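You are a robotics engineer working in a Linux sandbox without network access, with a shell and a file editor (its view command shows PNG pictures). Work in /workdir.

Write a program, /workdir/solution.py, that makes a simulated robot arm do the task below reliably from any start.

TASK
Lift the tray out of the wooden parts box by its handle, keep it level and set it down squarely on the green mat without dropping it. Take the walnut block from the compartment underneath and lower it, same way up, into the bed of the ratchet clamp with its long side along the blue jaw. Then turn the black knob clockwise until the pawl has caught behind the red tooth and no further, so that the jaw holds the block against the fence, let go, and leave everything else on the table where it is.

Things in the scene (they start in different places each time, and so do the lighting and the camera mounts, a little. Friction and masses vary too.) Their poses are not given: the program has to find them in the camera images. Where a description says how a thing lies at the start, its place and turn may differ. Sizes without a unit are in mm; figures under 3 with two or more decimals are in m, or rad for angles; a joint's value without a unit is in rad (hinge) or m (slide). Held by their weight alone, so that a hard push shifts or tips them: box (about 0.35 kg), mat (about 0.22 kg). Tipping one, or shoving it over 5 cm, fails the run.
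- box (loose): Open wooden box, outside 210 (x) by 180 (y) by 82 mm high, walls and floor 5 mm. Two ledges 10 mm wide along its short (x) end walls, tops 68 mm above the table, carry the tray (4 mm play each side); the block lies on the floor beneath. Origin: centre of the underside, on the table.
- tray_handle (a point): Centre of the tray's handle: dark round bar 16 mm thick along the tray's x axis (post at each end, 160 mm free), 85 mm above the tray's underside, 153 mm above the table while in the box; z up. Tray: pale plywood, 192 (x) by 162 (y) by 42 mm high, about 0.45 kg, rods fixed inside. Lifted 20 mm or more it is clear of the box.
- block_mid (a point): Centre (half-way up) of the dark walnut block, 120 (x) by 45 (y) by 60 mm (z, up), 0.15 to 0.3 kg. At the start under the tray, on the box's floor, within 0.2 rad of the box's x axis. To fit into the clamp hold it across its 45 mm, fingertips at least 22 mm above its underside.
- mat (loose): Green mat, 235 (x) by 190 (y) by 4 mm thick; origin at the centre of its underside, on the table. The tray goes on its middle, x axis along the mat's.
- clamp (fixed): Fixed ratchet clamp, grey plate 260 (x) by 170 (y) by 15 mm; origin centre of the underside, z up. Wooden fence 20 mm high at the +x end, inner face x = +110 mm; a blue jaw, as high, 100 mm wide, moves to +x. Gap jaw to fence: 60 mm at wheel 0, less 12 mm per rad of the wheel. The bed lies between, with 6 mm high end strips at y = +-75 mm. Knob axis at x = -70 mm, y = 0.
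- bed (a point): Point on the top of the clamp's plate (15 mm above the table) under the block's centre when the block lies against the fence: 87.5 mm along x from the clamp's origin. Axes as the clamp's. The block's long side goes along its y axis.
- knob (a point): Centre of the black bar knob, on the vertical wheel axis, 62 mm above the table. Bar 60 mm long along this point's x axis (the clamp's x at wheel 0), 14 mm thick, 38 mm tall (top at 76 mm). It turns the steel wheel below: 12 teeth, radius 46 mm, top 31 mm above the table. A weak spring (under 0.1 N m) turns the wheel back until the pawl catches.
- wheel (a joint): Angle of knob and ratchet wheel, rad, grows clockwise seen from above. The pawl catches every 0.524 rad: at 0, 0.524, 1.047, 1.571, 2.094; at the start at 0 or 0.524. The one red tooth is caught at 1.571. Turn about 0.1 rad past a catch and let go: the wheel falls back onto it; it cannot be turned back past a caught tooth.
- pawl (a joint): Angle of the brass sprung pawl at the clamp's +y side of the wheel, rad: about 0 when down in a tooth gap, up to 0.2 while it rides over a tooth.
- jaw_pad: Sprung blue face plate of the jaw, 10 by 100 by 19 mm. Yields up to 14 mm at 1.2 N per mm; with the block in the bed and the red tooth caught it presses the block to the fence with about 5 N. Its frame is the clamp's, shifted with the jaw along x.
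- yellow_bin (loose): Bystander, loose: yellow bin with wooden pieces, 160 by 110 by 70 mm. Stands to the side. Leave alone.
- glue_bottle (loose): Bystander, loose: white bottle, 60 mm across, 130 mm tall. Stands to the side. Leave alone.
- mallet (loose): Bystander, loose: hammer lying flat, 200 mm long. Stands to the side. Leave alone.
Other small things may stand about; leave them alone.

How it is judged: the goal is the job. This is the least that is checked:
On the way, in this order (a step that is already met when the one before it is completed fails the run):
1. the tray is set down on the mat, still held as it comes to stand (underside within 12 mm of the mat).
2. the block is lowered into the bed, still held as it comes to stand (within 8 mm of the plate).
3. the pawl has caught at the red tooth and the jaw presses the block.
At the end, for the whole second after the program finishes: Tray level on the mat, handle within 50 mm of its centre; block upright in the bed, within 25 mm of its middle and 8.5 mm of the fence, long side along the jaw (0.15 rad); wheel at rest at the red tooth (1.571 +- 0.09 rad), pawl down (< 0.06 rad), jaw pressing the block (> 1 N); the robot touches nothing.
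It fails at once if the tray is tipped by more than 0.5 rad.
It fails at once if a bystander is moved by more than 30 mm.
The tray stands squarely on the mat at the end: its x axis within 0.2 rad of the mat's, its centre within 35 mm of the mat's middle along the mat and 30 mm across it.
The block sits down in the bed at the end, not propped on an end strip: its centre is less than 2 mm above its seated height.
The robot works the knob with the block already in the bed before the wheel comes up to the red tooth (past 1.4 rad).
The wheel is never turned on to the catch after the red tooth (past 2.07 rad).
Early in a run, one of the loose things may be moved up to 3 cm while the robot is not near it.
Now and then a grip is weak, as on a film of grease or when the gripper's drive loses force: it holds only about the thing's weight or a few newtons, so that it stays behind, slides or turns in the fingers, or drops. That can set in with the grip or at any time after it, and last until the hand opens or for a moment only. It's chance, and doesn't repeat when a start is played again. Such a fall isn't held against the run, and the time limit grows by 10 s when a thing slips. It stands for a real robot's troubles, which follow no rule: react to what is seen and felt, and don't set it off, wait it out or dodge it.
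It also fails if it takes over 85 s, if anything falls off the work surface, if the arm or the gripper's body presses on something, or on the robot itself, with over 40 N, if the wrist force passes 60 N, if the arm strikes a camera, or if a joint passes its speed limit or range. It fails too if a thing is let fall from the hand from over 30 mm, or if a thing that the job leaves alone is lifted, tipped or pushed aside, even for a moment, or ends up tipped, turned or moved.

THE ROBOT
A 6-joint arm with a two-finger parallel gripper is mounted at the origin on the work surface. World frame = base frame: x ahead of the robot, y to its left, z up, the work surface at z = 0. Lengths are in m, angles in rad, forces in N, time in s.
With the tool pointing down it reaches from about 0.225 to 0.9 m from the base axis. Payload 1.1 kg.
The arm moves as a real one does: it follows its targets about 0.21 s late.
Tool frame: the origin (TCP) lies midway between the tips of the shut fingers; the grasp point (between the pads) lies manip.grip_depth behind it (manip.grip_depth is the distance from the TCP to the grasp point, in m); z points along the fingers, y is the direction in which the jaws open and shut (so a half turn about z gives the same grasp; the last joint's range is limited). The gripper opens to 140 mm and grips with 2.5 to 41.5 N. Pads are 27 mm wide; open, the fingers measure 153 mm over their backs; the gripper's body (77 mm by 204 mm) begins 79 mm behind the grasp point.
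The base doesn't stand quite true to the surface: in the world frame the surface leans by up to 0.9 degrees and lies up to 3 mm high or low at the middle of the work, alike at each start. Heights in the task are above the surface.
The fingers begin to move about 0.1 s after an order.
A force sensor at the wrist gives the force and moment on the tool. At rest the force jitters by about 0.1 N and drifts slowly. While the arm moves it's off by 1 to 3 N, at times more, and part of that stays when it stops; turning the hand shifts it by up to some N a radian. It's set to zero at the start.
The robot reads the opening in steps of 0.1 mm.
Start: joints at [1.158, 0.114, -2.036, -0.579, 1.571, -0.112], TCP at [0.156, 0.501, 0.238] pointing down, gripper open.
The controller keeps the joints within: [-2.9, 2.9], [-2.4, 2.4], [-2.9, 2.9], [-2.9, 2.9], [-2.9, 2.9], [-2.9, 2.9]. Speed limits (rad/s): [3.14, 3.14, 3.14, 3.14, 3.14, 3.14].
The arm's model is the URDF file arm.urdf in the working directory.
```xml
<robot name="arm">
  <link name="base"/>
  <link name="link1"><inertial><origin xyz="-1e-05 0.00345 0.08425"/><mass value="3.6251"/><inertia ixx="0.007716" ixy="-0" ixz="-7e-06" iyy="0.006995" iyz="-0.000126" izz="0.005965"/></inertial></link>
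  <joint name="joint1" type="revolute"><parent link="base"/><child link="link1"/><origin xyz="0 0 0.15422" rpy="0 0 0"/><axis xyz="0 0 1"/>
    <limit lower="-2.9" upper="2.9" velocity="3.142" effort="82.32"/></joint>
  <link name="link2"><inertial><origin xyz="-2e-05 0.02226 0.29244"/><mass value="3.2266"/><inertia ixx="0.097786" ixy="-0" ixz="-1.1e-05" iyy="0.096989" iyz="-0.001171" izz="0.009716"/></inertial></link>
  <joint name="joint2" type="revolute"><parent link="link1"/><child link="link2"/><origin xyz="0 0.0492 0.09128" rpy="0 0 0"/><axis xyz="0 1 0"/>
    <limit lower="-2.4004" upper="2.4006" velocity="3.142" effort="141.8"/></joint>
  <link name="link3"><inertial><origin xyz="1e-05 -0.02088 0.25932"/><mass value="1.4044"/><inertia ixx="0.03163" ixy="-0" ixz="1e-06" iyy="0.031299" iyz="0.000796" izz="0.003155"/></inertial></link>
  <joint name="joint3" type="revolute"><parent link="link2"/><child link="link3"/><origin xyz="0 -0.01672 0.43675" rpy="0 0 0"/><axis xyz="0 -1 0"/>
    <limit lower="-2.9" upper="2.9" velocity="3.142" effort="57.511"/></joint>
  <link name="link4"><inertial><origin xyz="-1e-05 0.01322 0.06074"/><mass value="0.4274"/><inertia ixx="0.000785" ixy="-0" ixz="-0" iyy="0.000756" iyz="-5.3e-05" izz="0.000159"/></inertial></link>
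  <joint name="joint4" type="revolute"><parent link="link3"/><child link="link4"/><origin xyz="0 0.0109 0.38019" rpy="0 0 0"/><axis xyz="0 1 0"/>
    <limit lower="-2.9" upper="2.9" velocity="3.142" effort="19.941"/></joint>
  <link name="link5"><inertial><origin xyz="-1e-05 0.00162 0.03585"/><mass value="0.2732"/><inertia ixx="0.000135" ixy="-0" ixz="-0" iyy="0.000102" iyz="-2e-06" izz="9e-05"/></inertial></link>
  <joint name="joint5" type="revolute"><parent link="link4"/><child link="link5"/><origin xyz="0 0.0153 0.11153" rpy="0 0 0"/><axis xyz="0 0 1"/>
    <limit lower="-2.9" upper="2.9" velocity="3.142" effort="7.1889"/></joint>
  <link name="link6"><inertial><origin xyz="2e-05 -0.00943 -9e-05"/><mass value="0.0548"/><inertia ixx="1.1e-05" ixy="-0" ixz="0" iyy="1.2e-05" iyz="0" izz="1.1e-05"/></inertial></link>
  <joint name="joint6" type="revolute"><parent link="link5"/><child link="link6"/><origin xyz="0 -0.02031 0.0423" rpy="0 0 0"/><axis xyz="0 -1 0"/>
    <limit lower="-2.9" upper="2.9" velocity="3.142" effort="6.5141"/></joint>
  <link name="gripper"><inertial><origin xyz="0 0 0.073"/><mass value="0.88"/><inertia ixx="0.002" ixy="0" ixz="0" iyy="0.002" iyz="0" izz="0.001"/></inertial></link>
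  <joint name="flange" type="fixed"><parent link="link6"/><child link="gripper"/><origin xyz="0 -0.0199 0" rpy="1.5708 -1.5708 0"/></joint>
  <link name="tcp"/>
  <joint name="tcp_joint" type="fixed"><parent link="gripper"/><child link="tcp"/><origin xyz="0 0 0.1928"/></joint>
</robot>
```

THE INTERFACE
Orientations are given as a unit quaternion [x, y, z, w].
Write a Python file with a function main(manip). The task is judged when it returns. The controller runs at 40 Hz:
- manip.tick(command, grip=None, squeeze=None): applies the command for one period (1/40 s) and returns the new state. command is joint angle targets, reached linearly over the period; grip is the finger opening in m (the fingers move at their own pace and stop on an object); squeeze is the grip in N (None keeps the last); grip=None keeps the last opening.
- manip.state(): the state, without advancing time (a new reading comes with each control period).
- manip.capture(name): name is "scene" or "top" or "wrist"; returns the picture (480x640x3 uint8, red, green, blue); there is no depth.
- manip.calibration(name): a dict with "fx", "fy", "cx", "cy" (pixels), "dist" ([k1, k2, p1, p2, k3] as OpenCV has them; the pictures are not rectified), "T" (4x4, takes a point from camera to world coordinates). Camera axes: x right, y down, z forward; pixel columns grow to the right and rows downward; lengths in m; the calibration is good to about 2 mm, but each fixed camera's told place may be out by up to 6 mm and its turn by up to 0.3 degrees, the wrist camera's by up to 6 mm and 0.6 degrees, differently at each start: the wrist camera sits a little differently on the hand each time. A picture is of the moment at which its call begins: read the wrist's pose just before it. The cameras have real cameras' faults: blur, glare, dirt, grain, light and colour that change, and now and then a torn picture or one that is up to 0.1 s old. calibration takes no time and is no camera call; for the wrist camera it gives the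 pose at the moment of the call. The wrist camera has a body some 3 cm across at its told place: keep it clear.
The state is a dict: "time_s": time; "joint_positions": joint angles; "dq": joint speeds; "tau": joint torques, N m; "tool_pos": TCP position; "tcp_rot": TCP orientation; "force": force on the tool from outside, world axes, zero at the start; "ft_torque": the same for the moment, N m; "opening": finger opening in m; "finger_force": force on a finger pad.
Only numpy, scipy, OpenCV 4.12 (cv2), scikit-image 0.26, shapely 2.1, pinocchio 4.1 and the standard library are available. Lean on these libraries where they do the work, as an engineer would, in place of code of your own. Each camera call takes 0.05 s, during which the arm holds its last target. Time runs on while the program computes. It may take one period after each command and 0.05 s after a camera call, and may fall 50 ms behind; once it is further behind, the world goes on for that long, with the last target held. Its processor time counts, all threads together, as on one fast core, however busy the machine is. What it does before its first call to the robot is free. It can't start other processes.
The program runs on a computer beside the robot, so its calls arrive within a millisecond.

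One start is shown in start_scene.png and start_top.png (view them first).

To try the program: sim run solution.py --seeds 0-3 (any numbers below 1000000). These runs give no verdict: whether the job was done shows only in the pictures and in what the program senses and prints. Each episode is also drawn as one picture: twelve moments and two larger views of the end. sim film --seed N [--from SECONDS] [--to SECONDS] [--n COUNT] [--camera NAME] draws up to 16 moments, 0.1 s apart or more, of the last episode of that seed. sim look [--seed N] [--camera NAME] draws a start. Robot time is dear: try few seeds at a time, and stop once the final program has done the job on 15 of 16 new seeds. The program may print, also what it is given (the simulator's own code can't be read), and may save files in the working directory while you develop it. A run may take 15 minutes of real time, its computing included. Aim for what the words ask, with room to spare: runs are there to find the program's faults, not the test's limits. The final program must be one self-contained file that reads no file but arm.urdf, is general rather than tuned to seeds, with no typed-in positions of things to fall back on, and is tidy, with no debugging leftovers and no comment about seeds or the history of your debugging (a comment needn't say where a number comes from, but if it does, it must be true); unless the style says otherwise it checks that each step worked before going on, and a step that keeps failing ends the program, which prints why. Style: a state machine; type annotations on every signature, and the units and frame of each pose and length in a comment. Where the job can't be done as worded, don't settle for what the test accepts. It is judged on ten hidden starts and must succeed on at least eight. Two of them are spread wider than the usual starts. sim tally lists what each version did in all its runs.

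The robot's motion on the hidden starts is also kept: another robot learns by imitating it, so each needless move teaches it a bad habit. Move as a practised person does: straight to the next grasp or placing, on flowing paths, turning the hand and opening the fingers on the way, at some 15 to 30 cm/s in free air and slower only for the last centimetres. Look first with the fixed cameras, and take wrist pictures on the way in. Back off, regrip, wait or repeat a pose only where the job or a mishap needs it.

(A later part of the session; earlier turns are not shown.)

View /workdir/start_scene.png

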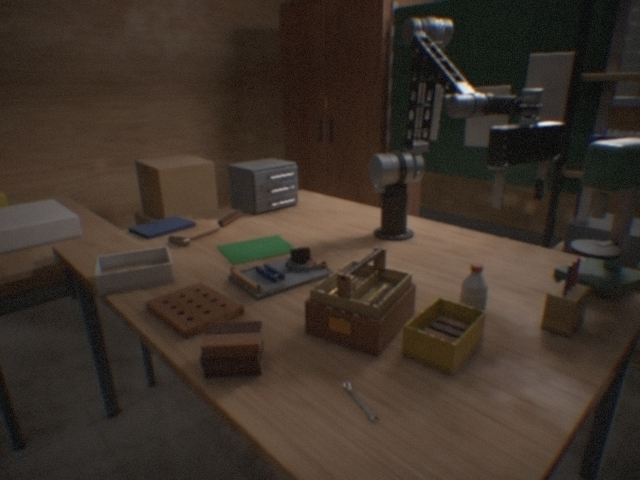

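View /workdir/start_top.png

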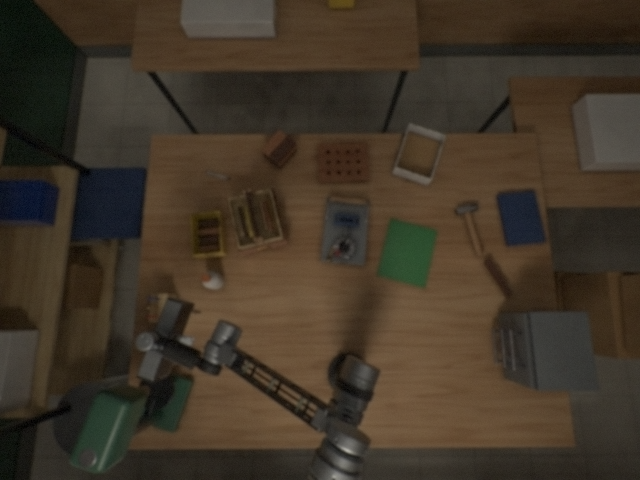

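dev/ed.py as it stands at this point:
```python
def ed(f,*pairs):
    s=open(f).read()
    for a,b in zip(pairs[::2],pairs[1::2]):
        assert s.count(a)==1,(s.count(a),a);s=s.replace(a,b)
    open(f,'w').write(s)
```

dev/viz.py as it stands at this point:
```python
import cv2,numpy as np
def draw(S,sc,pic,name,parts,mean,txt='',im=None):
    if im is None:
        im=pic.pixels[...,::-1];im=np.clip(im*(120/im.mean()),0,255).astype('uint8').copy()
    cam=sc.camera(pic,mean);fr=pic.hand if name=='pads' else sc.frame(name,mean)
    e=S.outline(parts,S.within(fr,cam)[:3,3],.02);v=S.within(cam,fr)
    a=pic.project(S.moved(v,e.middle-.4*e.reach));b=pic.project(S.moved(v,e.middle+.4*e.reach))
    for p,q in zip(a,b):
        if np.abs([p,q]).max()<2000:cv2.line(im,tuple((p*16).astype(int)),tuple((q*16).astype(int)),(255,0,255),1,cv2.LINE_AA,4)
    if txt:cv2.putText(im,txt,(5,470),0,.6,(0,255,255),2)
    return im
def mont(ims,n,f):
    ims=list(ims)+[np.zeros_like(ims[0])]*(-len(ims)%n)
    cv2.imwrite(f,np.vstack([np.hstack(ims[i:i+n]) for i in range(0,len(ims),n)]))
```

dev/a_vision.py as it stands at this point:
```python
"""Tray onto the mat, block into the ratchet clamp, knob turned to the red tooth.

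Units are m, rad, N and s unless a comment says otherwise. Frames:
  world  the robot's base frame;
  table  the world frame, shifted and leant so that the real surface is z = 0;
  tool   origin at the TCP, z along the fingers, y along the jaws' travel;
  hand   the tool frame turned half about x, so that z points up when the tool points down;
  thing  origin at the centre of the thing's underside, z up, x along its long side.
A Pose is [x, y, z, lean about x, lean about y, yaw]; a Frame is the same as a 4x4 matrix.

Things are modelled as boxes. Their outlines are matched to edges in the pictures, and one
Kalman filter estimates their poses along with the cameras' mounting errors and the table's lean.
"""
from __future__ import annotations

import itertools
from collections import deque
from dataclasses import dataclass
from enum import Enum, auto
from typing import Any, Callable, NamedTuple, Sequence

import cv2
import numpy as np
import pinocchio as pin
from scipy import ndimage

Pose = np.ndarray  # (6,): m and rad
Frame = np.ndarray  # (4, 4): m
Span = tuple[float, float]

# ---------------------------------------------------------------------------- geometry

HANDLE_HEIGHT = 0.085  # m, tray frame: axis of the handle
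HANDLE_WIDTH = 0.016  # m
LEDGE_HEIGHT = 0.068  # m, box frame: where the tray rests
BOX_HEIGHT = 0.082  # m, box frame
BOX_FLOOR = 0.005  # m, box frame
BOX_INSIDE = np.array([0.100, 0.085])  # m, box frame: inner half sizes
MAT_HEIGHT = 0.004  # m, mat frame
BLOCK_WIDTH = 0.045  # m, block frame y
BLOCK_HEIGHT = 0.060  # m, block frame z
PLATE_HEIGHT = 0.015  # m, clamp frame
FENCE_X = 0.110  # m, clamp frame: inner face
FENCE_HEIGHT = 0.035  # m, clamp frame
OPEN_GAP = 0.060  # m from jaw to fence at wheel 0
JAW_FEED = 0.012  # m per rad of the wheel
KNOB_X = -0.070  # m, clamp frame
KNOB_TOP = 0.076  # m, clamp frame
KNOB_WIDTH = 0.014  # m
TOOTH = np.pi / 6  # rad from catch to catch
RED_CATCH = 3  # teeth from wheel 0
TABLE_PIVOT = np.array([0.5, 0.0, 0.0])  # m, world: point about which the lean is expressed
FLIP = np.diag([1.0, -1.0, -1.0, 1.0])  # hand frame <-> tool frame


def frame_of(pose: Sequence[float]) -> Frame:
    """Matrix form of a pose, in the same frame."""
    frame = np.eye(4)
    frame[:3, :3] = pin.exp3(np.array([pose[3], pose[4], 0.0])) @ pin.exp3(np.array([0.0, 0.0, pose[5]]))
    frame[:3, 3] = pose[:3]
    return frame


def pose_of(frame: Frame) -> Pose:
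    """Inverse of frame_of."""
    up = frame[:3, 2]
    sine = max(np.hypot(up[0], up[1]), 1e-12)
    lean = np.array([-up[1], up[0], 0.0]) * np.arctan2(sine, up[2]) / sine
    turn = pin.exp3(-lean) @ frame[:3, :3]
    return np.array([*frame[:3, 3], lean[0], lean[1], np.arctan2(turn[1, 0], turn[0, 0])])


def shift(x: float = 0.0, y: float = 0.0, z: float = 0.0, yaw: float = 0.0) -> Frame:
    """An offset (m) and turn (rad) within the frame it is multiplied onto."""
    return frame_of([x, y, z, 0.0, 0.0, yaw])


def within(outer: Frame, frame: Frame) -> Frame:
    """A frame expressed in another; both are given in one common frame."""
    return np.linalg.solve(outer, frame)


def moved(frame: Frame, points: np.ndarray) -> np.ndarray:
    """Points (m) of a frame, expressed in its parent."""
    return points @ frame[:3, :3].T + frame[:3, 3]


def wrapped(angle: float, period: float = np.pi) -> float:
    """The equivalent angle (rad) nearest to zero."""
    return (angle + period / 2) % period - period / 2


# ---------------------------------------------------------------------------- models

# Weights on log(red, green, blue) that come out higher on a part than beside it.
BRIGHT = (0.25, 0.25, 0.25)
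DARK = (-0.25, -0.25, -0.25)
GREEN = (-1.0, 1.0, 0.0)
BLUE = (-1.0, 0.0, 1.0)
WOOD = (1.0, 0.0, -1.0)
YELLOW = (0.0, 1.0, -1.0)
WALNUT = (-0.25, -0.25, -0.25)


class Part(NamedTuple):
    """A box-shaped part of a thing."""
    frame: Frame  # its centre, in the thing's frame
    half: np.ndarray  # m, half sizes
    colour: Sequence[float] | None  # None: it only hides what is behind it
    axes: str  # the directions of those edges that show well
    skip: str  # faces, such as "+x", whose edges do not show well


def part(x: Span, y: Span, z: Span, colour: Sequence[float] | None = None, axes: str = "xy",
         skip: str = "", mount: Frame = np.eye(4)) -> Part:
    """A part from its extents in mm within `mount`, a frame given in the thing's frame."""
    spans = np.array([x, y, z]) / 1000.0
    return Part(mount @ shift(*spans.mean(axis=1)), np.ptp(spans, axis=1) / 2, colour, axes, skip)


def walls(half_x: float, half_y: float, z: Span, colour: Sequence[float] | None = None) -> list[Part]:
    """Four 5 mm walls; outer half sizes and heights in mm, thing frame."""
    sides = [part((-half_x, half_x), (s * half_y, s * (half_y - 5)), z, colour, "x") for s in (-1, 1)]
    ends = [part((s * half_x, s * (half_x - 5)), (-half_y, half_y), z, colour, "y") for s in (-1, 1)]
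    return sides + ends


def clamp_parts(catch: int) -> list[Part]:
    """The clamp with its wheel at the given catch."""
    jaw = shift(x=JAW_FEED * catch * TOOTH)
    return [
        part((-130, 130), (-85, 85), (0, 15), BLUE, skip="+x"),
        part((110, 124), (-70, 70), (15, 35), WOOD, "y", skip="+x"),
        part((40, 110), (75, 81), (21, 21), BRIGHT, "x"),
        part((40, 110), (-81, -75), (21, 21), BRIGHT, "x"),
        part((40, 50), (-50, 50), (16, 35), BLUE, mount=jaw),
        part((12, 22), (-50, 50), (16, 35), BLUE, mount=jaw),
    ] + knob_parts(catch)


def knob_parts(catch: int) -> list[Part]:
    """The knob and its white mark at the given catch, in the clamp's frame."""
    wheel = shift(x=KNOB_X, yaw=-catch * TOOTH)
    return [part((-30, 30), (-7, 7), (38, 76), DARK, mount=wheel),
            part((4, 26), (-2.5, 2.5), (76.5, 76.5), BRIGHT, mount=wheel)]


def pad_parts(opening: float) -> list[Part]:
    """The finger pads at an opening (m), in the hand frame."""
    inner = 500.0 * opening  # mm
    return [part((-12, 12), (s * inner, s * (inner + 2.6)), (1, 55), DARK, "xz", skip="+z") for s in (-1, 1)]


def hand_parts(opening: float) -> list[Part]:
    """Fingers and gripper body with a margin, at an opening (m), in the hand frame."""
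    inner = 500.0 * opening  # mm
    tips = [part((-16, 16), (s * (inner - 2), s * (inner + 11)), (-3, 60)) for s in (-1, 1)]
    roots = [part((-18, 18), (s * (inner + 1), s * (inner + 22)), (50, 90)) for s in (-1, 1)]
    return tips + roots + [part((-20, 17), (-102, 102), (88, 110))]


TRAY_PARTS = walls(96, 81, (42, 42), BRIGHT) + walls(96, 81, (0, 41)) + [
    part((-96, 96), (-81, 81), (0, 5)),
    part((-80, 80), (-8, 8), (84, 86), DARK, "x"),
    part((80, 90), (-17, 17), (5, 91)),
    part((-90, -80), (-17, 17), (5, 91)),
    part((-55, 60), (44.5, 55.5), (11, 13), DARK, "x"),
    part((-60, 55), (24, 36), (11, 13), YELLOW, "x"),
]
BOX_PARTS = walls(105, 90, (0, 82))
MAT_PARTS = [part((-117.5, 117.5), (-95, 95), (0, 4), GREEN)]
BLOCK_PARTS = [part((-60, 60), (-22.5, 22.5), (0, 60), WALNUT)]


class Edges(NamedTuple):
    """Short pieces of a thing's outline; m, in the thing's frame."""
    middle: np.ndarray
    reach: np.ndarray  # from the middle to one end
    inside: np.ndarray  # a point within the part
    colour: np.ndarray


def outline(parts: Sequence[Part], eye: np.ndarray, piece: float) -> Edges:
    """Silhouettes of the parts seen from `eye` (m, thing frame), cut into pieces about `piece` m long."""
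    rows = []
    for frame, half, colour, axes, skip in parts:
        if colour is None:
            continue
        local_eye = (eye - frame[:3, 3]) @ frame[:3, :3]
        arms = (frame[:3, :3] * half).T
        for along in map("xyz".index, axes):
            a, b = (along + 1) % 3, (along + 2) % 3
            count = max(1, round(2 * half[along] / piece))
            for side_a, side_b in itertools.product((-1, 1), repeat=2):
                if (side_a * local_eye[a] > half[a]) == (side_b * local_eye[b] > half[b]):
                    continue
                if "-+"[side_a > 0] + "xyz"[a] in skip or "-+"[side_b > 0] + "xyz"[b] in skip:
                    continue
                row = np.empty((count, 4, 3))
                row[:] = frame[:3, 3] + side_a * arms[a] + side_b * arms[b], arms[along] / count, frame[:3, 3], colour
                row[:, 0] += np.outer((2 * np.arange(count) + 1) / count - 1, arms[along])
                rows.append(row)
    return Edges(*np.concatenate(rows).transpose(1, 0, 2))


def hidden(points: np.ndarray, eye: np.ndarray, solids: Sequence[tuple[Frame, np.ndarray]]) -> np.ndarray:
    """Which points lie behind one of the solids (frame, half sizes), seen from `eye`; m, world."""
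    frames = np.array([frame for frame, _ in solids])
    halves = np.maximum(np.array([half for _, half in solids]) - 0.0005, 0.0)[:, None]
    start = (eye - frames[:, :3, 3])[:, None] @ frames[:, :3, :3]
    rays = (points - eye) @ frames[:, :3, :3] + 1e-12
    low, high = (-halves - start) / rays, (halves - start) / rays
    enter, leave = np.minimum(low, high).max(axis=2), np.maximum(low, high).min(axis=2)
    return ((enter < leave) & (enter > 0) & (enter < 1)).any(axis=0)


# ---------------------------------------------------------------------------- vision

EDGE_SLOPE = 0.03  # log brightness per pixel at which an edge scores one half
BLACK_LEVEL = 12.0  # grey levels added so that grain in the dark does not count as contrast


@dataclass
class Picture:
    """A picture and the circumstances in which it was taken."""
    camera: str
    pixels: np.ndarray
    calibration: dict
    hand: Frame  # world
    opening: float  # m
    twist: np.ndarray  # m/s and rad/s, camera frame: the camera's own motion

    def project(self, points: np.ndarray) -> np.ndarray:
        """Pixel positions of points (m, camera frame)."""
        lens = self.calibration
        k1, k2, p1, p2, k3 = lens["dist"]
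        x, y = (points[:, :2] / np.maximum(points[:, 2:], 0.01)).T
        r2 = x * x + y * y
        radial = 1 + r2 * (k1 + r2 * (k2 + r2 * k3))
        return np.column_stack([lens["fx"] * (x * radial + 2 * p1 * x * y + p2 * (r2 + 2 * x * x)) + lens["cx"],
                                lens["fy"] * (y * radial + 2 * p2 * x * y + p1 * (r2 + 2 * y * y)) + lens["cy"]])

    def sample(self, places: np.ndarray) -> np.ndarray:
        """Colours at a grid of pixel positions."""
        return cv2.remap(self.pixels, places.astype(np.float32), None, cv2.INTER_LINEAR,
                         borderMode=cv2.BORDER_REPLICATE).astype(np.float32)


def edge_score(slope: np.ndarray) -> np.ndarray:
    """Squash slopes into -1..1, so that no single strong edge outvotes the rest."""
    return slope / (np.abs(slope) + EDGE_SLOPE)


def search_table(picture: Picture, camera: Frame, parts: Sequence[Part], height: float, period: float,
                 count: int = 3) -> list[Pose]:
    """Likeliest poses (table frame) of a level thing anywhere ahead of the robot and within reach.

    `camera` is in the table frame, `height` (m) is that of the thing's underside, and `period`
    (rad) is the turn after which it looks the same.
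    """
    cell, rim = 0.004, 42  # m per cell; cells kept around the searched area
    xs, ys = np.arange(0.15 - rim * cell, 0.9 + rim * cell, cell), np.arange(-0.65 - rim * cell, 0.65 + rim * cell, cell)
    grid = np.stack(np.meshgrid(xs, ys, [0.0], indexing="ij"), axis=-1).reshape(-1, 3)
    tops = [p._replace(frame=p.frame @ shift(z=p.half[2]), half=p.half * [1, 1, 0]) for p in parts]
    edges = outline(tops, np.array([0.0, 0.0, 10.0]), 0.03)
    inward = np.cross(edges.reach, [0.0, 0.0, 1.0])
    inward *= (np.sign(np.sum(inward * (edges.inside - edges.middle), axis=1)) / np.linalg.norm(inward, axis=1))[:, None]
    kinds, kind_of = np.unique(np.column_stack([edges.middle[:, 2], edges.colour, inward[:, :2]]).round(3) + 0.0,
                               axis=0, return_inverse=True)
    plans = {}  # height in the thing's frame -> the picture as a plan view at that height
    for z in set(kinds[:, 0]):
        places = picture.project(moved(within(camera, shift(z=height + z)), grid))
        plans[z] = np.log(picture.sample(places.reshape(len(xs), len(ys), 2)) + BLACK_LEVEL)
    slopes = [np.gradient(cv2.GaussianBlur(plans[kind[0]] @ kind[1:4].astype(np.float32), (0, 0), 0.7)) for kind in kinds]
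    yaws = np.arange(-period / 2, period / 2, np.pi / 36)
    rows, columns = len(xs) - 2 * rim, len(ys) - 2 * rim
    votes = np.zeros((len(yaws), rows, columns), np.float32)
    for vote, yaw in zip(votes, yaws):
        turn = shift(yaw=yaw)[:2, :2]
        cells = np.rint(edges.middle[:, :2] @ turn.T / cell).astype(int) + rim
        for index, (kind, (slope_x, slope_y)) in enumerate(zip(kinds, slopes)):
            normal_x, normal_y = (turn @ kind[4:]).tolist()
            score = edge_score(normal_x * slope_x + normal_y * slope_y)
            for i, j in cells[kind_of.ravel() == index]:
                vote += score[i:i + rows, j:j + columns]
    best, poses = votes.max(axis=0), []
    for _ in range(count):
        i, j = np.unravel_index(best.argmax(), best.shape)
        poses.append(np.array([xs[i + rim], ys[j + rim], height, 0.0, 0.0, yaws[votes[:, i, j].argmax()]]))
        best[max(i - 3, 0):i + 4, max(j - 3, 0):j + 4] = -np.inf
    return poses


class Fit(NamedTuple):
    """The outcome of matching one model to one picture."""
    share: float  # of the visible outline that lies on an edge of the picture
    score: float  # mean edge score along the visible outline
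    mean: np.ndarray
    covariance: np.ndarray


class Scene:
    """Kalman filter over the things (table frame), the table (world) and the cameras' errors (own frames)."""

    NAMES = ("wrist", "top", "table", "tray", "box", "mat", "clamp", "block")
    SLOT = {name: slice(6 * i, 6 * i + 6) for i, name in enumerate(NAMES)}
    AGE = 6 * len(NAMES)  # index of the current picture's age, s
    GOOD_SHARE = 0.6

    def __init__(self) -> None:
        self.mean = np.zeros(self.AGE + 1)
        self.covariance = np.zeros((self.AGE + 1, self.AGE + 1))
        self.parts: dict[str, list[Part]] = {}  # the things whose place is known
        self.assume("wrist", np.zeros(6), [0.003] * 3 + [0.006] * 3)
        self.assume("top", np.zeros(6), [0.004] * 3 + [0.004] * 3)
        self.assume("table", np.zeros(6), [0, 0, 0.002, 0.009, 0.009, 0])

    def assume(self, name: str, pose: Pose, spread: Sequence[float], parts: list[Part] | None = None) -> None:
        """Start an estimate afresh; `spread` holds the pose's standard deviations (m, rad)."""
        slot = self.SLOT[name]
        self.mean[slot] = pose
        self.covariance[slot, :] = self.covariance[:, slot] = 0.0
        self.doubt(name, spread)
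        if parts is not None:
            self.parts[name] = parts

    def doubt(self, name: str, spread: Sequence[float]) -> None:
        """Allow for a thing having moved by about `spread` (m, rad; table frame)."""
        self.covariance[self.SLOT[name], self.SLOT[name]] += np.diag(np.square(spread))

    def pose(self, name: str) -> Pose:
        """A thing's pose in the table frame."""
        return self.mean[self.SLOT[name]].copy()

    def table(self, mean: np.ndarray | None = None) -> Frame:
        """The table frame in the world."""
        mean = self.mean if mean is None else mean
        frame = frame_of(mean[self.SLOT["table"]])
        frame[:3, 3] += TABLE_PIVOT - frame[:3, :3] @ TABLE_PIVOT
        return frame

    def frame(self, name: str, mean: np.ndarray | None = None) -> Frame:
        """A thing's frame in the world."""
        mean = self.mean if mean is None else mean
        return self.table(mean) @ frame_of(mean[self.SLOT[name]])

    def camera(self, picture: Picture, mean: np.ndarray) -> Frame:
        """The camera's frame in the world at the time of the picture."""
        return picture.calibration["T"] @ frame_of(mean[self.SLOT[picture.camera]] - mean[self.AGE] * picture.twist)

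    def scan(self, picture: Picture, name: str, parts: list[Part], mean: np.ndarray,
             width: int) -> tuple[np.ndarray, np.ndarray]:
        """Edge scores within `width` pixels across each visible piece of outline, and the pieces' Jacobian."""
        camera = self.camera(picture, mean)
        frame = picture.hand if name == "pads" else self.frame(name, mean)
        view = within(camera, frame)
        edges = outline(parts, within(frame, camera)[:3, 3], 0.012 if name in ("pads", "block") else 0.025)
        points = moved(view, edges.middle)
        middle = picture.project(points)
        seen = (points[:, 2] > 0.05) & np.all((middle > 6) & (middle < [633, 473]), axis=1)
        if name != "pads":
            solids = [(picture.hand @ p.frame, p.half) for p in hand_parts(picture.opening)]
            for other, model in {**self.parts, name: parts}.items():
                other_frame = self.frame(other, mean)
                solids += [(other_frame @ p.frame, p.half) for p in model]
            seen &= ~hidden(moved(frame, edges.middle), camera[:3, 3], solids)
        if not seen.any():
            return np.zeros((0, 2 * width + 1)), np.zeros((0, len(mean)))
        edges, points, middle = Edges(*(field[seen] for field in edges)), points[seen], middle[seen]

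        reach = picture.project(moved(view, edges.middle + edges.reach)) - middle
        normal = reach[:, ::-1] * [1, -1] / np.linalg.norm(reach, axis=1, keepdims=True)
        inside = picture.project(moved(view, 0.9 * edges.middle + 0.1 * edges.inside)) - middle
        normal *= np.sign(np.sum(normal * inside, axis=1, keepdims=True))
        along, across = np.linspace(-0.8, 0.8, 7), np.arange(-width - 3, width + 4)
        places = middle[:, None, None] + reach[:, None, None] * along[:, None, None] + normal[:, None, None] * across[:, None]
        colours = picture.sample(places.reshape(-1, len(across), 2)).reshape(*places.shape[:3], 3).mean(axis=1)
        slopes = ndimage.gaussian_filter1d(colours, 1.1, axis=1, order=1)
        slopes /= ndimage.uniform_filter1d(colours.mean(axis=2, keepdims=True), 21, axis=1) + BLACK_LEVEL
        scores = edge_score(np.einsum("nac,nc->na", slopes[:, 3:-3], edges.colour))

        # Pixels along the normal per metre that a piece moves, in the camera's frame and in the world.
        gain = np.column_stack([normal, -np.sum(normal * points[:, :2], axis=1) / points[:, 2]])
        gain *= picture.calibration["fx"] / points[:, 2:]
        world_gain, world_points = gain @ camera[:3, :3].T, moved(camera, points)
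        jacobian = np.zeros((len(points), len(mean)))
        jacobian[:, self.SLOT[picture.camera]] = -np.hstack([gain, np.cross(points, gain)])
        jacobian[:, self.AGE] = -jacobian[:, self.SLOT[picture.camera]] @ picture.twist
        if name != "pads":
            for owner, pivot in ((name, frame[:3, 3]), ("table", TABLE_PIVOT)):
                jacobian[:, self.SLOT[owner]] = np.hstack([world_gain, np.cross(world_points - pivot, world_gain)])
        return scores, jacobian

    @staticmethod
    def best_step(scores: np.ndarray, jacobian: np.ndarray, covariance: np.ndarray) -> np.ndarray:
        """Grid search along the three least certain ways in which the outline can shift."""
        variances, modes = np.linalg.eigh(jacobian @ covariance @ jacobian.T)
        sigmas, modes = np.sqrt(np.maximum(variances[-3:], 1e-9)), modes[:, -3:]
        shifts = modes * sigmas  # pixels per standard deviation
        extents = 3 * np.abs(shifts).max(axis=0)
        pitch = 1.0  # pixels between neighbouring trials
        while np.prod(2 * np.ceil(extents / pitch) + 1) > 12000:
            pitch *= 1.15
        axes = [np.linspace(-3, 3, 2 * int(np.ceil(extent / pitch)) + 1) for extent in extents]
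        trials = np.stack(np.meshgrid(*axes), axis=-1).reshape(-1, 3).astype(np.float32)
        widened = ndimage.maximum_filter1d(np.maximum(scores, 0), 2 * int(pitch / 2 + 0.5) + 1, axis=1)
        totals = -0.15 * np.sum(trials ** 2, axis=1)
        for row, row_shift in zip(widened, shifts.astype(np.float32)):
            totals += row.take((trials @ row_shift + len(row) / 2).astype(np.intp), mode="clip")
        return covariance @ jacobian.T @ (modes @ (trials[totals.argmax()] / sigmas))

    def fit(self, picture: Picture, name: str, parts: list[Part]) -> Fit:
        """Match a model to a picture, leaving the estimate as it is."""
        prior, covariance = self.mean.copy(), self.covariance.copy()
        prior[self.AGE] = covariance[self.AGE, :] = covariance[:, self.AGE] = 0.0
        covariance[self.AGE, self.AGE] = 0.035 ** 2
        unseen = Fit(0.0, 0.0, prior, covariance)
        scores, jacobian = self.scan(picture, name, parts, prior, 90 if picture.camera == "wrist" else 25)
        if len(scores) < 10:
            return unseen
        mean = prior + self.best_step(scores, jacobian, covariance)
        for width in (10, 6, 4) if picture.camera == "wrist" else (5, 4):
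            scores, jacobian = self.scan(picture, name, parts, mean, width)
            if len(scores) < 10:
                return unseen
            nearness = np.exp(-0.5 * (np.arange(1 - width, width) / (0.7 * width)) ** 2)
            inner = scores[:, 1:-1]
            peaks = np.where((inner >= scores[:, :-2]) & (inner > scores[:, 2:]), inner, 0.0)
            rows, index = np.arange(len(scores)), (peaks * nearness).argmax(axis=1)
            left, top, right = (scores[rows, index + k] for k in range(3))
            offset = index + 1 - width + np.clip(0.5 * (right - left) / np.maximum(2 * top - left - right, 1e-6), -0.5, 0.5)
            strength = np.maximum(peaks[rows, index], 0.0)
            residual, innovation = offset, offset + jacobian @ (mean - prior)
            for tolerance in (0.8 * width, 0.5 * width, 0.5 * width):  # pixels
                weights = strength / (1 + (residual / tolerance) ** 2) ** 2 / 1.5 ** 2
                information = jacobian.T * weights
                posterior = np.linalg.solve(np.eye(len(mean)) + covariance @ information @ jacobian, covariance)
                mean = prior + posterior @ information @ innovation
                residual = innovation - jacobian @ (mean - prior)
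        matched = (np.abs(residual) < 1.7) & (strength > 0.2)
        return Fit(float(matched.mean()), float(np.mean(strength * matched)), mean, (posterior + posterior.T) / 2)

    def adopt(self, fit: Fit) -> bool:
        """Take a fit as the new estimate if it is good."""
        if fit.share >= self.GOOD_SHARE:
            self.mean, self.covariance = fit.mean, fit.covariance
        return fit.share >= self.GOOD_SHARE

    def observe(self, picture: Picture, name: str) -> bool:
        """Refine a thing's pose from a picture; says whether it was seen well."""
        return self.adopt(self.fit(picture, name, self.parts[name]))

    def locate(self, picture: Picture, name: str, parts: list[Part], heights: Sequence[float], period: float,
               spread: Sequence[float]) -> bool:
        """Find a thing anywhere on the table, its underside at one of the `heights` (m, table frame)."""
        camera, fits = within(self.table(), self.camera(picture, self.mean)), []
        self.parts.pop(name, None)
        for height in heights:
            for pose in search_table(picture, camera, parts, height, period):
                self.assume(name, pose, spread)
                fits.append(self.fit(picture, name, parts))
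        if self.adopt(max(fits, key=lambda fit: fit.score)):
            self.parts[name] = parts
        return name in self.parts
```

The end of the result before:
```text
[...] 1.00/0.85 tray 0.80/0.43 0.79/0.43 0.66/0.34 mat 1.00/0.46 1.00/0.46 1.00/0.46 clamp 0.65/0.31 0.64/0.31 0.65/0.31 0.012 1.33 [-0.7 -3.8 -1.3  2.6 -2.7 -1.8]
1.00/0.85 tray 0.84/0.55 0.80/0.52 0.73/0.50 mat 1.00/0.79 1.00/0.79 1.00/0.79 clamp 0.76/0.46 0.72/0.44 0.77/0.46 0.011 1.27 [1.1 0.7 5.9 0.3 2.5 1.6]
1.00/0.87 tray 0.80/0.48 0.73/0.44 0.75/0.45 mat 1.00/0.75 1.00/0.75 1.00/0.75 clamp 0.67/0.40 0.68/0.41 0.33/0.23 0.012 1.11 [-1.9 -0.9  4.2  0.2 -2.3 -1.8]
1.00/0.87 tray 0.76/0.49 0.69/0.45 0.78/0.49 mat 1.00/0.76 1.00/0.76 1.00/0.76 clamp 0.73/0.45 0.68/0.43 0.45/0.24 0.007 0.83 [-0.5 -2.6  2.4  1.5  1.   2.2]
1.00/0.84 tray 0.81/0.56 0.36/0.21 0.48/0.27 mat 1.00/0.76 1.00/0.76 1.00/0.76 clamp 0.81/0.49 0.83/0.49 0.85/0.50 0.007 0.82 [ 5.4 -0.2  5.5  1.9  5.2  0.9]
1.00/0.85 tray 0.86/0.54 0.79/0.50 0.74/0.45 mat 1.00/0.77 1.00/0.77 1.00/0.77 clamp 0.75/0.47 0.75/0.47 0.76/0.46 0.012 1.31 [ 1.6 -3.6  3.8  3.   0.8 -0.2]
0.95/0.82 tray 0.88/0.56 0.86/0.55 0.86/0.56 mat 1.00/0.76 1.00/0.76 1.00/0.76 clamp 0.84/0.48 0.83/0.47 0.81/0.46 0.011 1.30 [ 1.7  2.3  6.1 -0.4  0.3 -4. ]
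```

```bash
cd /workdir/dev; python - <<'E'
from ed import ed
s=open('a_vision.py').read()
a=s.index('def clamp_parts');b=s.index('def pad_parts')
s=s[:a]+'''def ratchet_parts(catch: float) -> list[Part]:
    """Jaw, knob and the knob's white mark with the wheel at the given catch, in the clamp's frame."""
    jaw, wheel = shift(x=JAW_FEED * catch * TOOTH), shift(x=KNOB_X, yaw=-catch * TOOTH)
    return [part((40, 50), (-50, 50), (16, 35), BLUE, mount=jaw),
            part((11.5, 22), (-50, 50), (16, 35), BLUE, mount=jaw),
            part((-29, 29), (-7, 7), (48, 76), DARK, mount=wheel),
            part((2, 24), (-2.5, 2.5), (76.5, 76.5), BRIGHT, mount=wheel)]


'''+s[b:]
open('a_vision.py','w').write(s)
ed('a_vision.py',
'part((-12, 12), (s * inner, s * (inner + 2.6))','part((-11.6, 11.6), (s * (inner + 0.3), s * (inner + 3))',
'BOX_PARTS =','''CLAMP_PARTS = [
    part((-130, 130), (-85, 85), (0, 15), BLUE, skip="+x"),  # plate
    part((110, 124), (-70, 70), (15, 35), WOOD, "y", skip="+x"),  # fence
    part((40, 110), (75, 81), (21, 21), BRIGHT, "x"),  # end strips
    part((40, 110), (-81, -75), (21, 21), BRIGHT, "x"),
]
BOX_PARTS =''',
'''parts: list[Part]) -> Fit:
        """Match a model to a picture, leaving the estimate as it is."""
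        prior, covariance = self.mean.copy(), self.covariance.copy()
''','''parts: list[Part], drift: Sequence[float] | None = None) -> Fit:
        """Match a model to a picture, allowing for a move of about `drift` (m, rad; table frame)."""
        prior, covariance = self.mean.copy(), self.covariance.copy()
        if drift is not None:
            covariance[self.SLOT[name], self.SLOT[name]] += np.diag(np.square(drift))
''',
'''        self.doubt(name, spread)
''','''        self.covariance[slot, slot] = np.diag(np.square(spread))
''',
'''    def doubt(self, name: str, spread: Sequence[float]) -> None:
        """Allow for a thing having moved by about `spread` (m, rad; table frame)."""
        self.covariance[self.SLOT[name], self.SLOT[name]] += np.diag(np.square(spread))

''','',
'name: str) -> bool:\n        """Refine','name: str, drift: Sequence[float] | None = None) -> bool:\n        """Refine',
'self.parts[name]))','self.parts[name], drift))',
'GOOD_SHARE = 0.6','GOOD_SHARE = 0.55',
)
E
cat > c_job.py <<'E'


# ---------------------------------------------------------------------------- the job

# Heights of the TCP in m, in the frame of the thing it grips.
TRAY_GRIP = HANDLE_HEIGHT - 0.024
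BLOCK_GRIP = 0.026
KNOB_GRIP = 0.050
LOOSE = (0.012, 0.012, 0.0, 0.0, 0.0, 0.06)  # m, rad; table frame: how a loose thing may move between pictures
STILL = (0.0005, 0.0005, 0.0, 0.0, 0.0, 0.001)  # the same for a thing that stays where it is
ATTEMPTS = 4  # failures of one step that end the program


class Step(Enum):
    """The states of the job."""
    SURVEY = auto()
    TAKE_TRAY = auto()
    PLACE_TRAY = auto()
    TAKE_BLOCK = auto()
    PLACE_BLOCK = auto()
    TAKE_KNOB = auto()
    TURN_KNOB = auto()
    CHECK_CLAMP = auto()
    DONE = auto()


@dataclass
class Hold:
    """What is between the fingers."""
    name: str
    width: float  # m, the opening when the grip was taken
    offset: Frame  # the thing in the hand frame


class Job:
    """The state machine: each step is a method that returns the next step or raises a Mishap."""

    def __init__(self, manip: Any) -> None:
        self.arm = Arm(manip)
        self.scene = Scene()
        self.hold: Hold | None = None
        self.catch: int | None = None  # the tooth on which the wheel was last seen to rest

    def run(self) -> None:
        step, failures = Step.SURVEY, dict.fromkeys(Step, 0)
        while step is not Step.DONE:
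            print(f"{self.arm.time:5.1f} s  {step.name}")
            try:
                step = getattr(self, step.name.lower())()
            except Mishap as mishap:
                print(mishap)
                return

    # ------------------------------------------------------------------ looking

    def look(self, name: str) -> bool:
        """Take a wrist picture and update what it shows; says whether `name` was seen well."""
        picture = self.arm.picture("wrist")
        if self.hold:
            self.see_held(picture)
        clamp_seen = self.see_clamp(picture)
        return clamp_seen if name == "clamp" else self.scene.observe(picture, name, LOOSE)

    def see_clamp(self, picture: Picture) -> bool:
        """Refine the clamp's pose and, if it is not known, read the wheel's catch."""
        if not self.scene.observe(picture, "clamp", STILL):
            return False
        if self.catch is None:
            scores = [self.scene.agreement(picture, "clamp", ratchet_parts(catch)) for catch in range(RED_CATCH + 2)]
            second, best = sorted(scores)[-2:]
            if best > 0.45 and best - second > 0.12:
                self.catch = scores.index(best)
                self.scene.parts["clamp"] = CLAMP_PARTS + ratchet_parts(self.catch)
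        return self.catch is not None

    def note_held(self, hand: Frame) -> None:
        """Put the held thing where the hand (world) should have it."""
        pose = pose_of(within(self.scene.table(), hand @ self.hold.offset))
        self.scene.assume(self.hold.name, pose, [0.003, 0.003, 0.008, 0.05, 0.05, 0.01])

    def see_held(self, picture: Picture) -> None:
        """Measure how the held thing sits in the fingers."""
        self.note_held(picture.hand)
        if self.scene.observe(replace(picture, twist=np.zeros(6)), self.hold.name):
            offset = within(picture.hand, self.scene.frame(self.hold.name))
            print('   held', pose_of(within(self.hold.offset, offset)).round(4))

    # ------------------------------------------------------------------ moving

    def tick(self) -> None:
        """One control period, with a watch on the wrist force and on the grip."""
        arm = self.arm
        arm.tick()
        if np.linalg.norm(arm.forces[-1]) > FORCE_LIMIT:
            arm.halt()
            raise Mishap("the hand ran into something")
        if self.hold and arm.state["opening"] < self.hold.width - 0.006:
            arm.brake()
            raise Mishap(f"the {self.hold.name} slipped out of the fingers")

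    def run_until(self, time: float) -> None:
        """Follow the strokes until `time` (s)."""
        while self.arm.time < time:
            self.tick()

    def nearest_grasp(self, frame: Frame) -> Pose:
        """The hand pose (world) for a grasp frame or its half turn, whichever needs less turning."""
        pose, yaw = pose_of(frame), self.arm.goal[5]
        pose[5] = yaw + wrapped(pose[5] - yaw, 2 * np.pi)
        return pose

    def facing(self, frame: Frame, offset: Frame = np.eye(4)) -> Frame:
        """No turn or a half turn for a symmetric goal (world), whichever leaves the wrist nearer mid-range."""
        pose = pose_of(frame @ np.linalg.inv(offset))
        return shift(yaw=0.0 if np.cos(pose[5] - np.arctan2(pose[1], pose[0])) > 0 else np.pi)

    def travel(self, goal: Callable[[], Frame], name: str, clear: float, entry: float,
               on_leaving: Callable[[], None] | None = None) -> None:
        """Rise, cross and come down to `goal` (hand frame, world) in one arc, steered by pictures of `name`.

        The TCP crosses no lower than `clear` and is lined up by the time it is down at `entry`
        (heights in m, table frame). Returns while the hand is still slowing down.
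        """
        arm = self.arm
        start, end = arm.goal, self.nearest_grasp(goal())
        ground = moved(self.scene.table(), end[:3] * [1, 1, 0])[2]
        crest, set_off, risen = max(clear + ground + 0.025, start[2]), arm.time, arm.time
        if crest > start[2]:
            rise = arm.push(UP * (crest - start[2]))
            set_off = rise.time_at((clear + ground - start[2]) / rise.change[2])
            risen = rise.start + rise.duration
        cross = arm.push((end - start) * (1 - UP), start=set_off)
        arrival = cross.start + cross.duration
        drop = UP * (end[2] - crest)
        descent = Stroke(drop, 0.0, stroke_time(drop, 0.2))
        descend_at = max(risen - 0.1, arrival + 0.15 - descent.time_at((crest - entry - ground) / (crest - end[2])))
        first = set_off + LAG
        glances = [arrival + lead for lead in (-0.9, -0.35, 0.1) if arrival + lead > first + 0.2 or lead > 0]
        if on_leaving:
            self.run_until(first)
            on_leaving()
        seen = descending = False
        while glances or not descending:
            if glances and arm.time >= glances[0]:
                glances.pop(0)
                seen |= self.look(name)
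                change = (self.nearest_grasp(goal()) - arm.goal) * (1 if descending else 1 - UP)
                arm.push(change, max(stroke_time(change), arrival - arm.time))
                if not seen and not glances:
                    if arm.time > arrival + 0.8:
                        raise Mishap(f"the wrist camera cannot make out the {name}")
                    glances.append(arm.time + 0.25)
            if seen and not descending and arm.time >= descend_at:
                arm.push((self.nearest_grasp(goal()) - arm.goal) * UP, descent.duration)
                descending = True
            self.tick()
        self.run_until(arm.end_time - RAMP / 2)

    def grip(self, name: str, width: float, squeeze: float) -> None:
        """Close the fingers with `squeeze` (N) and check that they stop at about `width` (m)."""
        arm = self.arm
        self.run_until(arm.end_time + 0.05)
        arm.opening, arm.squeeze = 0.0, squeeze
        ordered, openings = arm.time, deque(maxlen=4)
        while arm.time < ordered + 2.0:
            self.tick()
            openings.append(arm.state["opening"])
            if arm.time > ordered + 0.3 and np.ptp(openings) < 0.0003 and arm.state["finger_force"] > 0.6 * squeeze:
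                break
        if abs(arm.state["opening"] - width) > 0.005:
            raise Mishap(f"the fingers stopped at {1000 * arm.state['opening']:.0f} mm, which is not the {name}")

    def take_hold(self, name: str) -> None:
        """Record a gripped thing; the pads have centred it and turned it parallel to themselves."""
        offset = pose_of(within(frame_of(self.arm.goal), self.scene.frame(name)))
        offset[1] = 0.0
        offset[5] -= wrapped(offset[5])
        self.hold = Hold(name, self.arm.state["opening"], frame_of(offset))

    def release(self, opening: float) -> None:
        """Open the fingers to `opening` (m) and wait until they are off the thing."""
        arm = self.arm
        if self.hold:
            self.note_held(arm.hand)
        self.hold, arm.opening = None, opening
        free, deadline = min(arm.state["opening"] + 0.012, opening - 0.002), arm.time + 1.5
        while arm.state["opening"] < free and arm.time < deadline:
            arm.tick()

    def set_down(self, way: float, load: float) -> float:
        """Lower by about `way` (m) until the wrist feels `load` (N); returns how much (m) of it was left."""
        arm = self.arm
        seat = arm.goal[2] - way
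        down = np.r_[-frame_of(arm.goal)[:3, 2], np.zeros(3)]
        approach = arm.push(down * (way - 0.001), stroke_time(down * way, 0.05))
        arm.push(down * 0.012, 1.1, approach.start + approach.duration - RAMP)
        deadline, loads = arm.end_time + LAG, [force[2] for force in arm.forces]
        while min(loads[-2:]) - np.median(loads) < load:
            if arm.time > deadline:
                raise Mishap(f"the {self.hold.name} found nothing to stand on")
            self.tick()
            loads.append(arm.forces[-1][2])
        arm.brake()
        arm.origin[2] = arm.hand[2, 3]
        return arm.origin[2] - seat

    # ------------------------------------------------------------------ steps

    def survey(self) -> Step:
        """Calibrate the wrist camera on the finger pads and find the things from above."""
        scene = self.scene
        wrist = self.arm.picture("wrist")
        scene.adopt(scene.fit(wrist, "pads", pad_parts(wrist.opening)))
        top = self.arm.picture("top")
        spread = [0.006, 0.006, 0.0, 0.0, 0.0, 0.04]
        for name, parts, height, period in (("mat", MAT_PARTS, 0.0, np.pi),
                                            ("tray", TRAY_PARTS, LEDGE_HEIGHT, 2 * np.pi),
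                                            ("clamp", CLAMP_PARTS + ratchet_parts(0.5), 0.0, 2 * np.pi)):
            if name not in scene.parts and not scene.locate(top, name, parts, [height], period, spread):
                raise Mishap(f"the top camera does not show the {name}")
        scene.assume("clamp", scene.pose("clamp"), spread, CLAMP_PARTS)
        return Step.TAKE_TRAY

    def take_tray(self) -> Step:
        """Grip the middle of the tray's handle."""
        scene = self.scene
        grasp = self.facing(scene.frame("tray")) @ shift(z=TRAY_GRIP)
        self.arm.opening = 0.06
        self.travel(lambda: scene.frame("tray") @ grasp, "tray", 0.19, 0.175)
        scene.assume("box", scene.pose("tray") * (1 - UP), [0.003, 0.003, 0.0, 0.0, 0.0, 0.02], BOX_PARTS)
        self.grip("handle", HANDLE_WIDTH, 40.0)
        self.take_hold("tray")
        return Step.PLACE_TRAY

    def place_tray(self) -> Step:
        """Carry the tray level to the middle of the mat and set it down."""
        scene, way = self.scene, 0.015
        scene.observe(self.arm.picture("top"), "mat", LOOSE)
        above = self.facing(scene.frame("mat"), self.hold.offset) @ shift(z=MAT_HEIGHT + way)
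        clear = BOX_HEIGHT + 0.015 + TRAY_GRIP
        self.travel(lambda: scene.frame("mat") @ above @ np.linalg.inv(self.hold.offset), "mat", clear, clear - 0.04)
        print('left', self.set_down(way, 5.0))
        self.release(0.075)
        return Step.TAKE_BLOCK

    def take_block(self) -> Step:
        """Grip the block across its width."""
        scene = self.scene
        scene.assume("block", scene.pose("box") + UP * BOX_FLOOR, [0.02, 0.02, 0.0, 0.0, 0.0, 0.1], BLOCK_PARTS)
        scene.fit(self.arm.picture("top"), "block", BLOCK_PARTS)
        grasp = self.facing(scene.frame("block")) @ shift(z=BLOCK_GRIP)
        self.travel(lambda: scene.frame("block") @ grasp, "block", 0.115, 0.085, lambda: self.look("tray"))
        self.grip("block", BLOCK_WIDTH, 30.0)
        self.take_hold("block")
        return Step.PLACE_BLOCK

    def bed(self) -> Frame:
        """The block's seat midway between jaw and fence, world."""
        gap = OPEN_GAP - JAW_FEED * TOOTH * (self.catch or 0)
        return self.scene.frame("clamp") @ shift(FENCE_X - gap / 2, 0.0, PLATE_HEIGHT, np.pi / 2)

    def place_block(self) -> Step:
        """Carry the block to the clamp and lower it into the bed."""
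        way = 0.028
        above = self.facing(self.bed(), self.hold.offset) @ shift(z=way)
        clear = 0.105 + BLOCK_GRIP
        self.travel(lambda: self.bed() @ above @ np.linalg.inv(self.hold.offset), "clamp", clear, clear - 0.03)
        print('left', self.set_down(way, 4.0))
        self.release(0.062)
        return Step.TAKE_KNOB

    def knob(self, angle: float) -> Frame:
        """The hand frame (world) that grips the knob with the wheel at `angle` (rad)."""
        return self.scene.frame("clamp") @ shift(KNOB_X, 0.0, KNOB_GRIP, -angle)

    def take_knob(self) -> Step:
        """Grip the knob on the wheel's axis."""
        self.travel(lambda: self.knob(self.catch * TOOTH), "clamp", KNOB_TOP + 0.012, KNOB_TOP + 0.005, lambda: self.look("block"))
        print('block in bed', pose_of(within(self.bed(), self.scene.frame("block"))).round(4))
        self.grip("knob", KNOB_WIDTH, 25.0)
        return Step.TURN_KNOB

    def turn_knob(self) -> Step:
        """Turn the knob a little past the red tooth's catch and let go."""
        arm = self.arm
        angle = (RED_CATCH - self.catch) * TOOTH + 0.13
        arm.push(np.array([0.0, 0.0, 0.0, 0.0, 0.0, -angle]), angle / 1.2 + RAMP)
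        self.run_until(arm.end_time + LAG)
        self.release(0.06)
        return Step.CHECK_CLAMP

    def check_clamp(self) -> Step:
        """Lift the hand off and see that the wheel rests at the red tooth."""
        self.arm.push(UP * 0.07)
        self.catch, self.scene.parts["clamp"] = None, CLAMP_PARTS
        self.run_until(self.arm.end_time + LAG)
        self.look("block")
        print(self.catch, 'block in clamp', pose_of(within(self.scene.frame("clamp"), self.scene.frame("block"))).round(4))
        return Step.DONE


def main(manip: Any) -> None:
    """Do the job on the robot behind `manip`."""
    cv2.setNumThreads(1)
    Job(manip).run()
E
python - <<'E'
from ed import ed
ed('a_vision.py','import dataclass','import dataclass, replace',
'    def adopt(','''    def agreement(self, picture: Picture, name: str, parts: list[Part]) -> float:
        """Mean edge score of further parts of a thing that has just been fitted to this picture."""
        scores, jacobian = self.scan(picture, name, parts, self.mean, 2)
        pinned = np.sum(jacobian @ self.covariance * jacobian, axis=1) < 1.5 ** 2
        return float(scores[pinned].max(axis=1).mean()) if pinned.sum() >= 10 else 0.0

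    def adopt(''')
E
cat > hook.py <<'E'


# ---- development recorder
import pickle as _pk, time as _tm, os as _os
_main=main
FAULT=None
def main(manip):
    rec={'log':[],'pics':[],'fits':[],'steps':[]}
    np.set_printoptions(suppress=True,linewidth=200)
    class M:
        def __getattr__(s,n):return getattr(manip,n)
        def tick(s,q,grip=None,squeeze=None):
            if FAULT:grip,squeeze=FAULT(rec,manip.state(),grip,squeeze)
            st=manip.tick(q,grip=grip,squeeze=squeeze);rec['log'].append((q,grip,squeeze,st));return st
    op,of,oa=Arm.picture,Scene.fit,Scene.agreement
    def pic(s,c):
        p=op(s,c);rec['pics'].append((s.time,vars(p)));return p
    def fit(s,p,n,parts,*a,**k):
        f=of(s,p,n,parts,*a,**k);rec['fits'].append((len(rec['pics'])-1,n,[tuple(x) for x in parts],f.share,f.score,f.mean,p.twist));rec['mean']=s.mean;return f
    def ag(s,*a):
        r=oa(s,*a);rec.setdefault('ag',[]).append(round(r,2));return r
    Arm.picture,Scene.fit,Scene.agreement=pic,fit,ag
    saved={}
    for st in Step:
        n=st.name.lower()
        if hasattr(Job,n):
            saved[n]=getattr(Job,n)
            def w(s,n=n):
                rec['steps'].append((s.arm.time,n));return saved[n](s)
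            setattr(Job,n,w)
    try:_main(M())
    finally:
        Arm.picture,Scene.fit,Scene.agreement=op,of,oa
        for n,f in saved.items():setattr(Job,n,f)
        rec['end']=[(manip.capture(n),manip.calibration(n)) for n in('top','wrist','scene')]
        i='%d'%(_tm.time_ns()//10**6%10**8);_pk.dump(rec,open('/workdir/data/r_%s.pkl'%i,'wb'))
        print('REC',i,'wrist',(rec['mean'][:6]*1e3).round(1),'table',(rec['mean'][14:17]*1e3).round(1),'ag',rec.get('ag'))
E
cat > mk.sh <<'E'
cd /workdir/dev; cat a_vision.py b_arm.py c_job.py > ../solution.py; cat ../solution.py hook.py > rec.py
E
cat > show.py <<'E'
import sys,pickle;sys.path.insert(0,'/workdir');import solution as S
from viz import *
np.set_printoptions(precision=4,suppress=True,linewidth=200)
r=pickle.load(open('/workdir/data/r_%s.pkl'%sys.argv[1],'rb'));sc=S.Scene();o=[]
t0,t1=map(float,sys.argv[3:5]) if len(sys.argv)>3 else(0,999)
if sys.argv[2]=='p':
    for i,(t,p) in enumerate(r['pics']):
        if not t0<=t<=t1:continue
        p=S.Picture(**p);im=p.pixels[...,::-1];im=np.clip(im*(120/im.mean()),0,255).astype('uint8').copy();txt='%.1f '%t;best={}
        for f in r['fits']:
            if f[0]==i and f[4]>best.get(f[1],[0]*5)[4]:best[f[1]]=f
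        for _,n,parts,sh,scr,mean,tw in best.values():
            p.twist=tw;draw(S,sc,p,n,[S.Part(*x) for x in parts],mean,im=im);txt+='%s %.2f/%.2f '%(n,sh,scr)
        if p.camera=='top':im=cv2.resize(im[110:350,160:480],None,fx=2,fy=2)
        cv2.putText(im,txt,(5,470),0,.6,(0,255,255),2);o.append(im)
    mont(o,3 if len(o)<13 else 4,'/workdir/dev/m.png')
else:
    for q,g,sq,s in r['log'][::int(sys.argv[5]) if len(sys.argv)>5 else 1]:
        if t0<=s['time_s']<=t1:print('%.2f'%s['time_s'],(s['tool_pos']*1e3).round(1),'q6 %.2f'%s['joint_positions'][5],s['force'].round(1),s['ft_torque'].round(2),'%.1f %.1f'%(s['opening']*1e3,s['finger_force']),g)
E
sh mk.sh; cd ..; sim run dev/rec.py --seeds 0
```

```text
seed 0: ran (20.63 s, 0.66 s of it while the program computed)
  peaks (forces smoothed over 0.04 s; joint_speed as a share of its limit): {'wrist_N': 19.66, 'joint_speed': 0.52}
  printed:
      0.0 s  SURVEY
      0.1 s  TAKE_TRAY
      3.8 s  PLACE_TRAY
       held [-0.0012 -0.0009  0.001  -0.0034 -0.0099  0.0014]
       held [-0.0009 -0.0008  0.0008 -0.0046 -0.0136  0.0002]
       held [-0.001  -0.0005  0.0005 -0.     -0.0111  0.0004]
    left 0.0005509358834283606
      6.9 s  TAKE_BLOCK
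      9.8 s  PLACE_BLOCK
       held [-0.0027 -0.0002 -0.0034 -0.0005  0.0159 -0.0025]
       held [-0.0032  0.0004 -0.01   -0.0155  0.0064 -0.0011]
       held [-0.0031  0.0003 -0.0095 -0.0134  0.0092  0.0015]
    left 0.00874423311292713
     13.3 s  TAKE_KNOB
    block in bed [ 0.0036 -0.0036  0.0054  0.0037 -0.0394 -3.1193]
     16.1 s  TURN_KNOB
     18.3 s  CHECK_CLAMP
    3 block in clamp [ 0.0833  0.004   0.0204  0.0395  0.0038 -1.5461]
    REC 17732983 wrist [-0.1 -3.3  2.5  3.  -0.3  8.4] table [ 1.5 -8.3 -3.1] ag [0.0, 0.0, 0.0, 0.0, 0.0, 0.47, -0.36, 0.03, 0.36, 0.35, 0.0, 0.0, 0.0, 0.0, 0.0, 0.0, 0.0, 0.0, 0.0, 0.0, 0.43, -0.22, 0.0, 0.3, 0.24, 0.57, -0.05, -0.12, 0.14, 0.23, 0.0, 0.13, 0.0, 0.64, 0.11]
seed 0 drawn, picture: /workdir/pics/film_23_0.png
1 run
```

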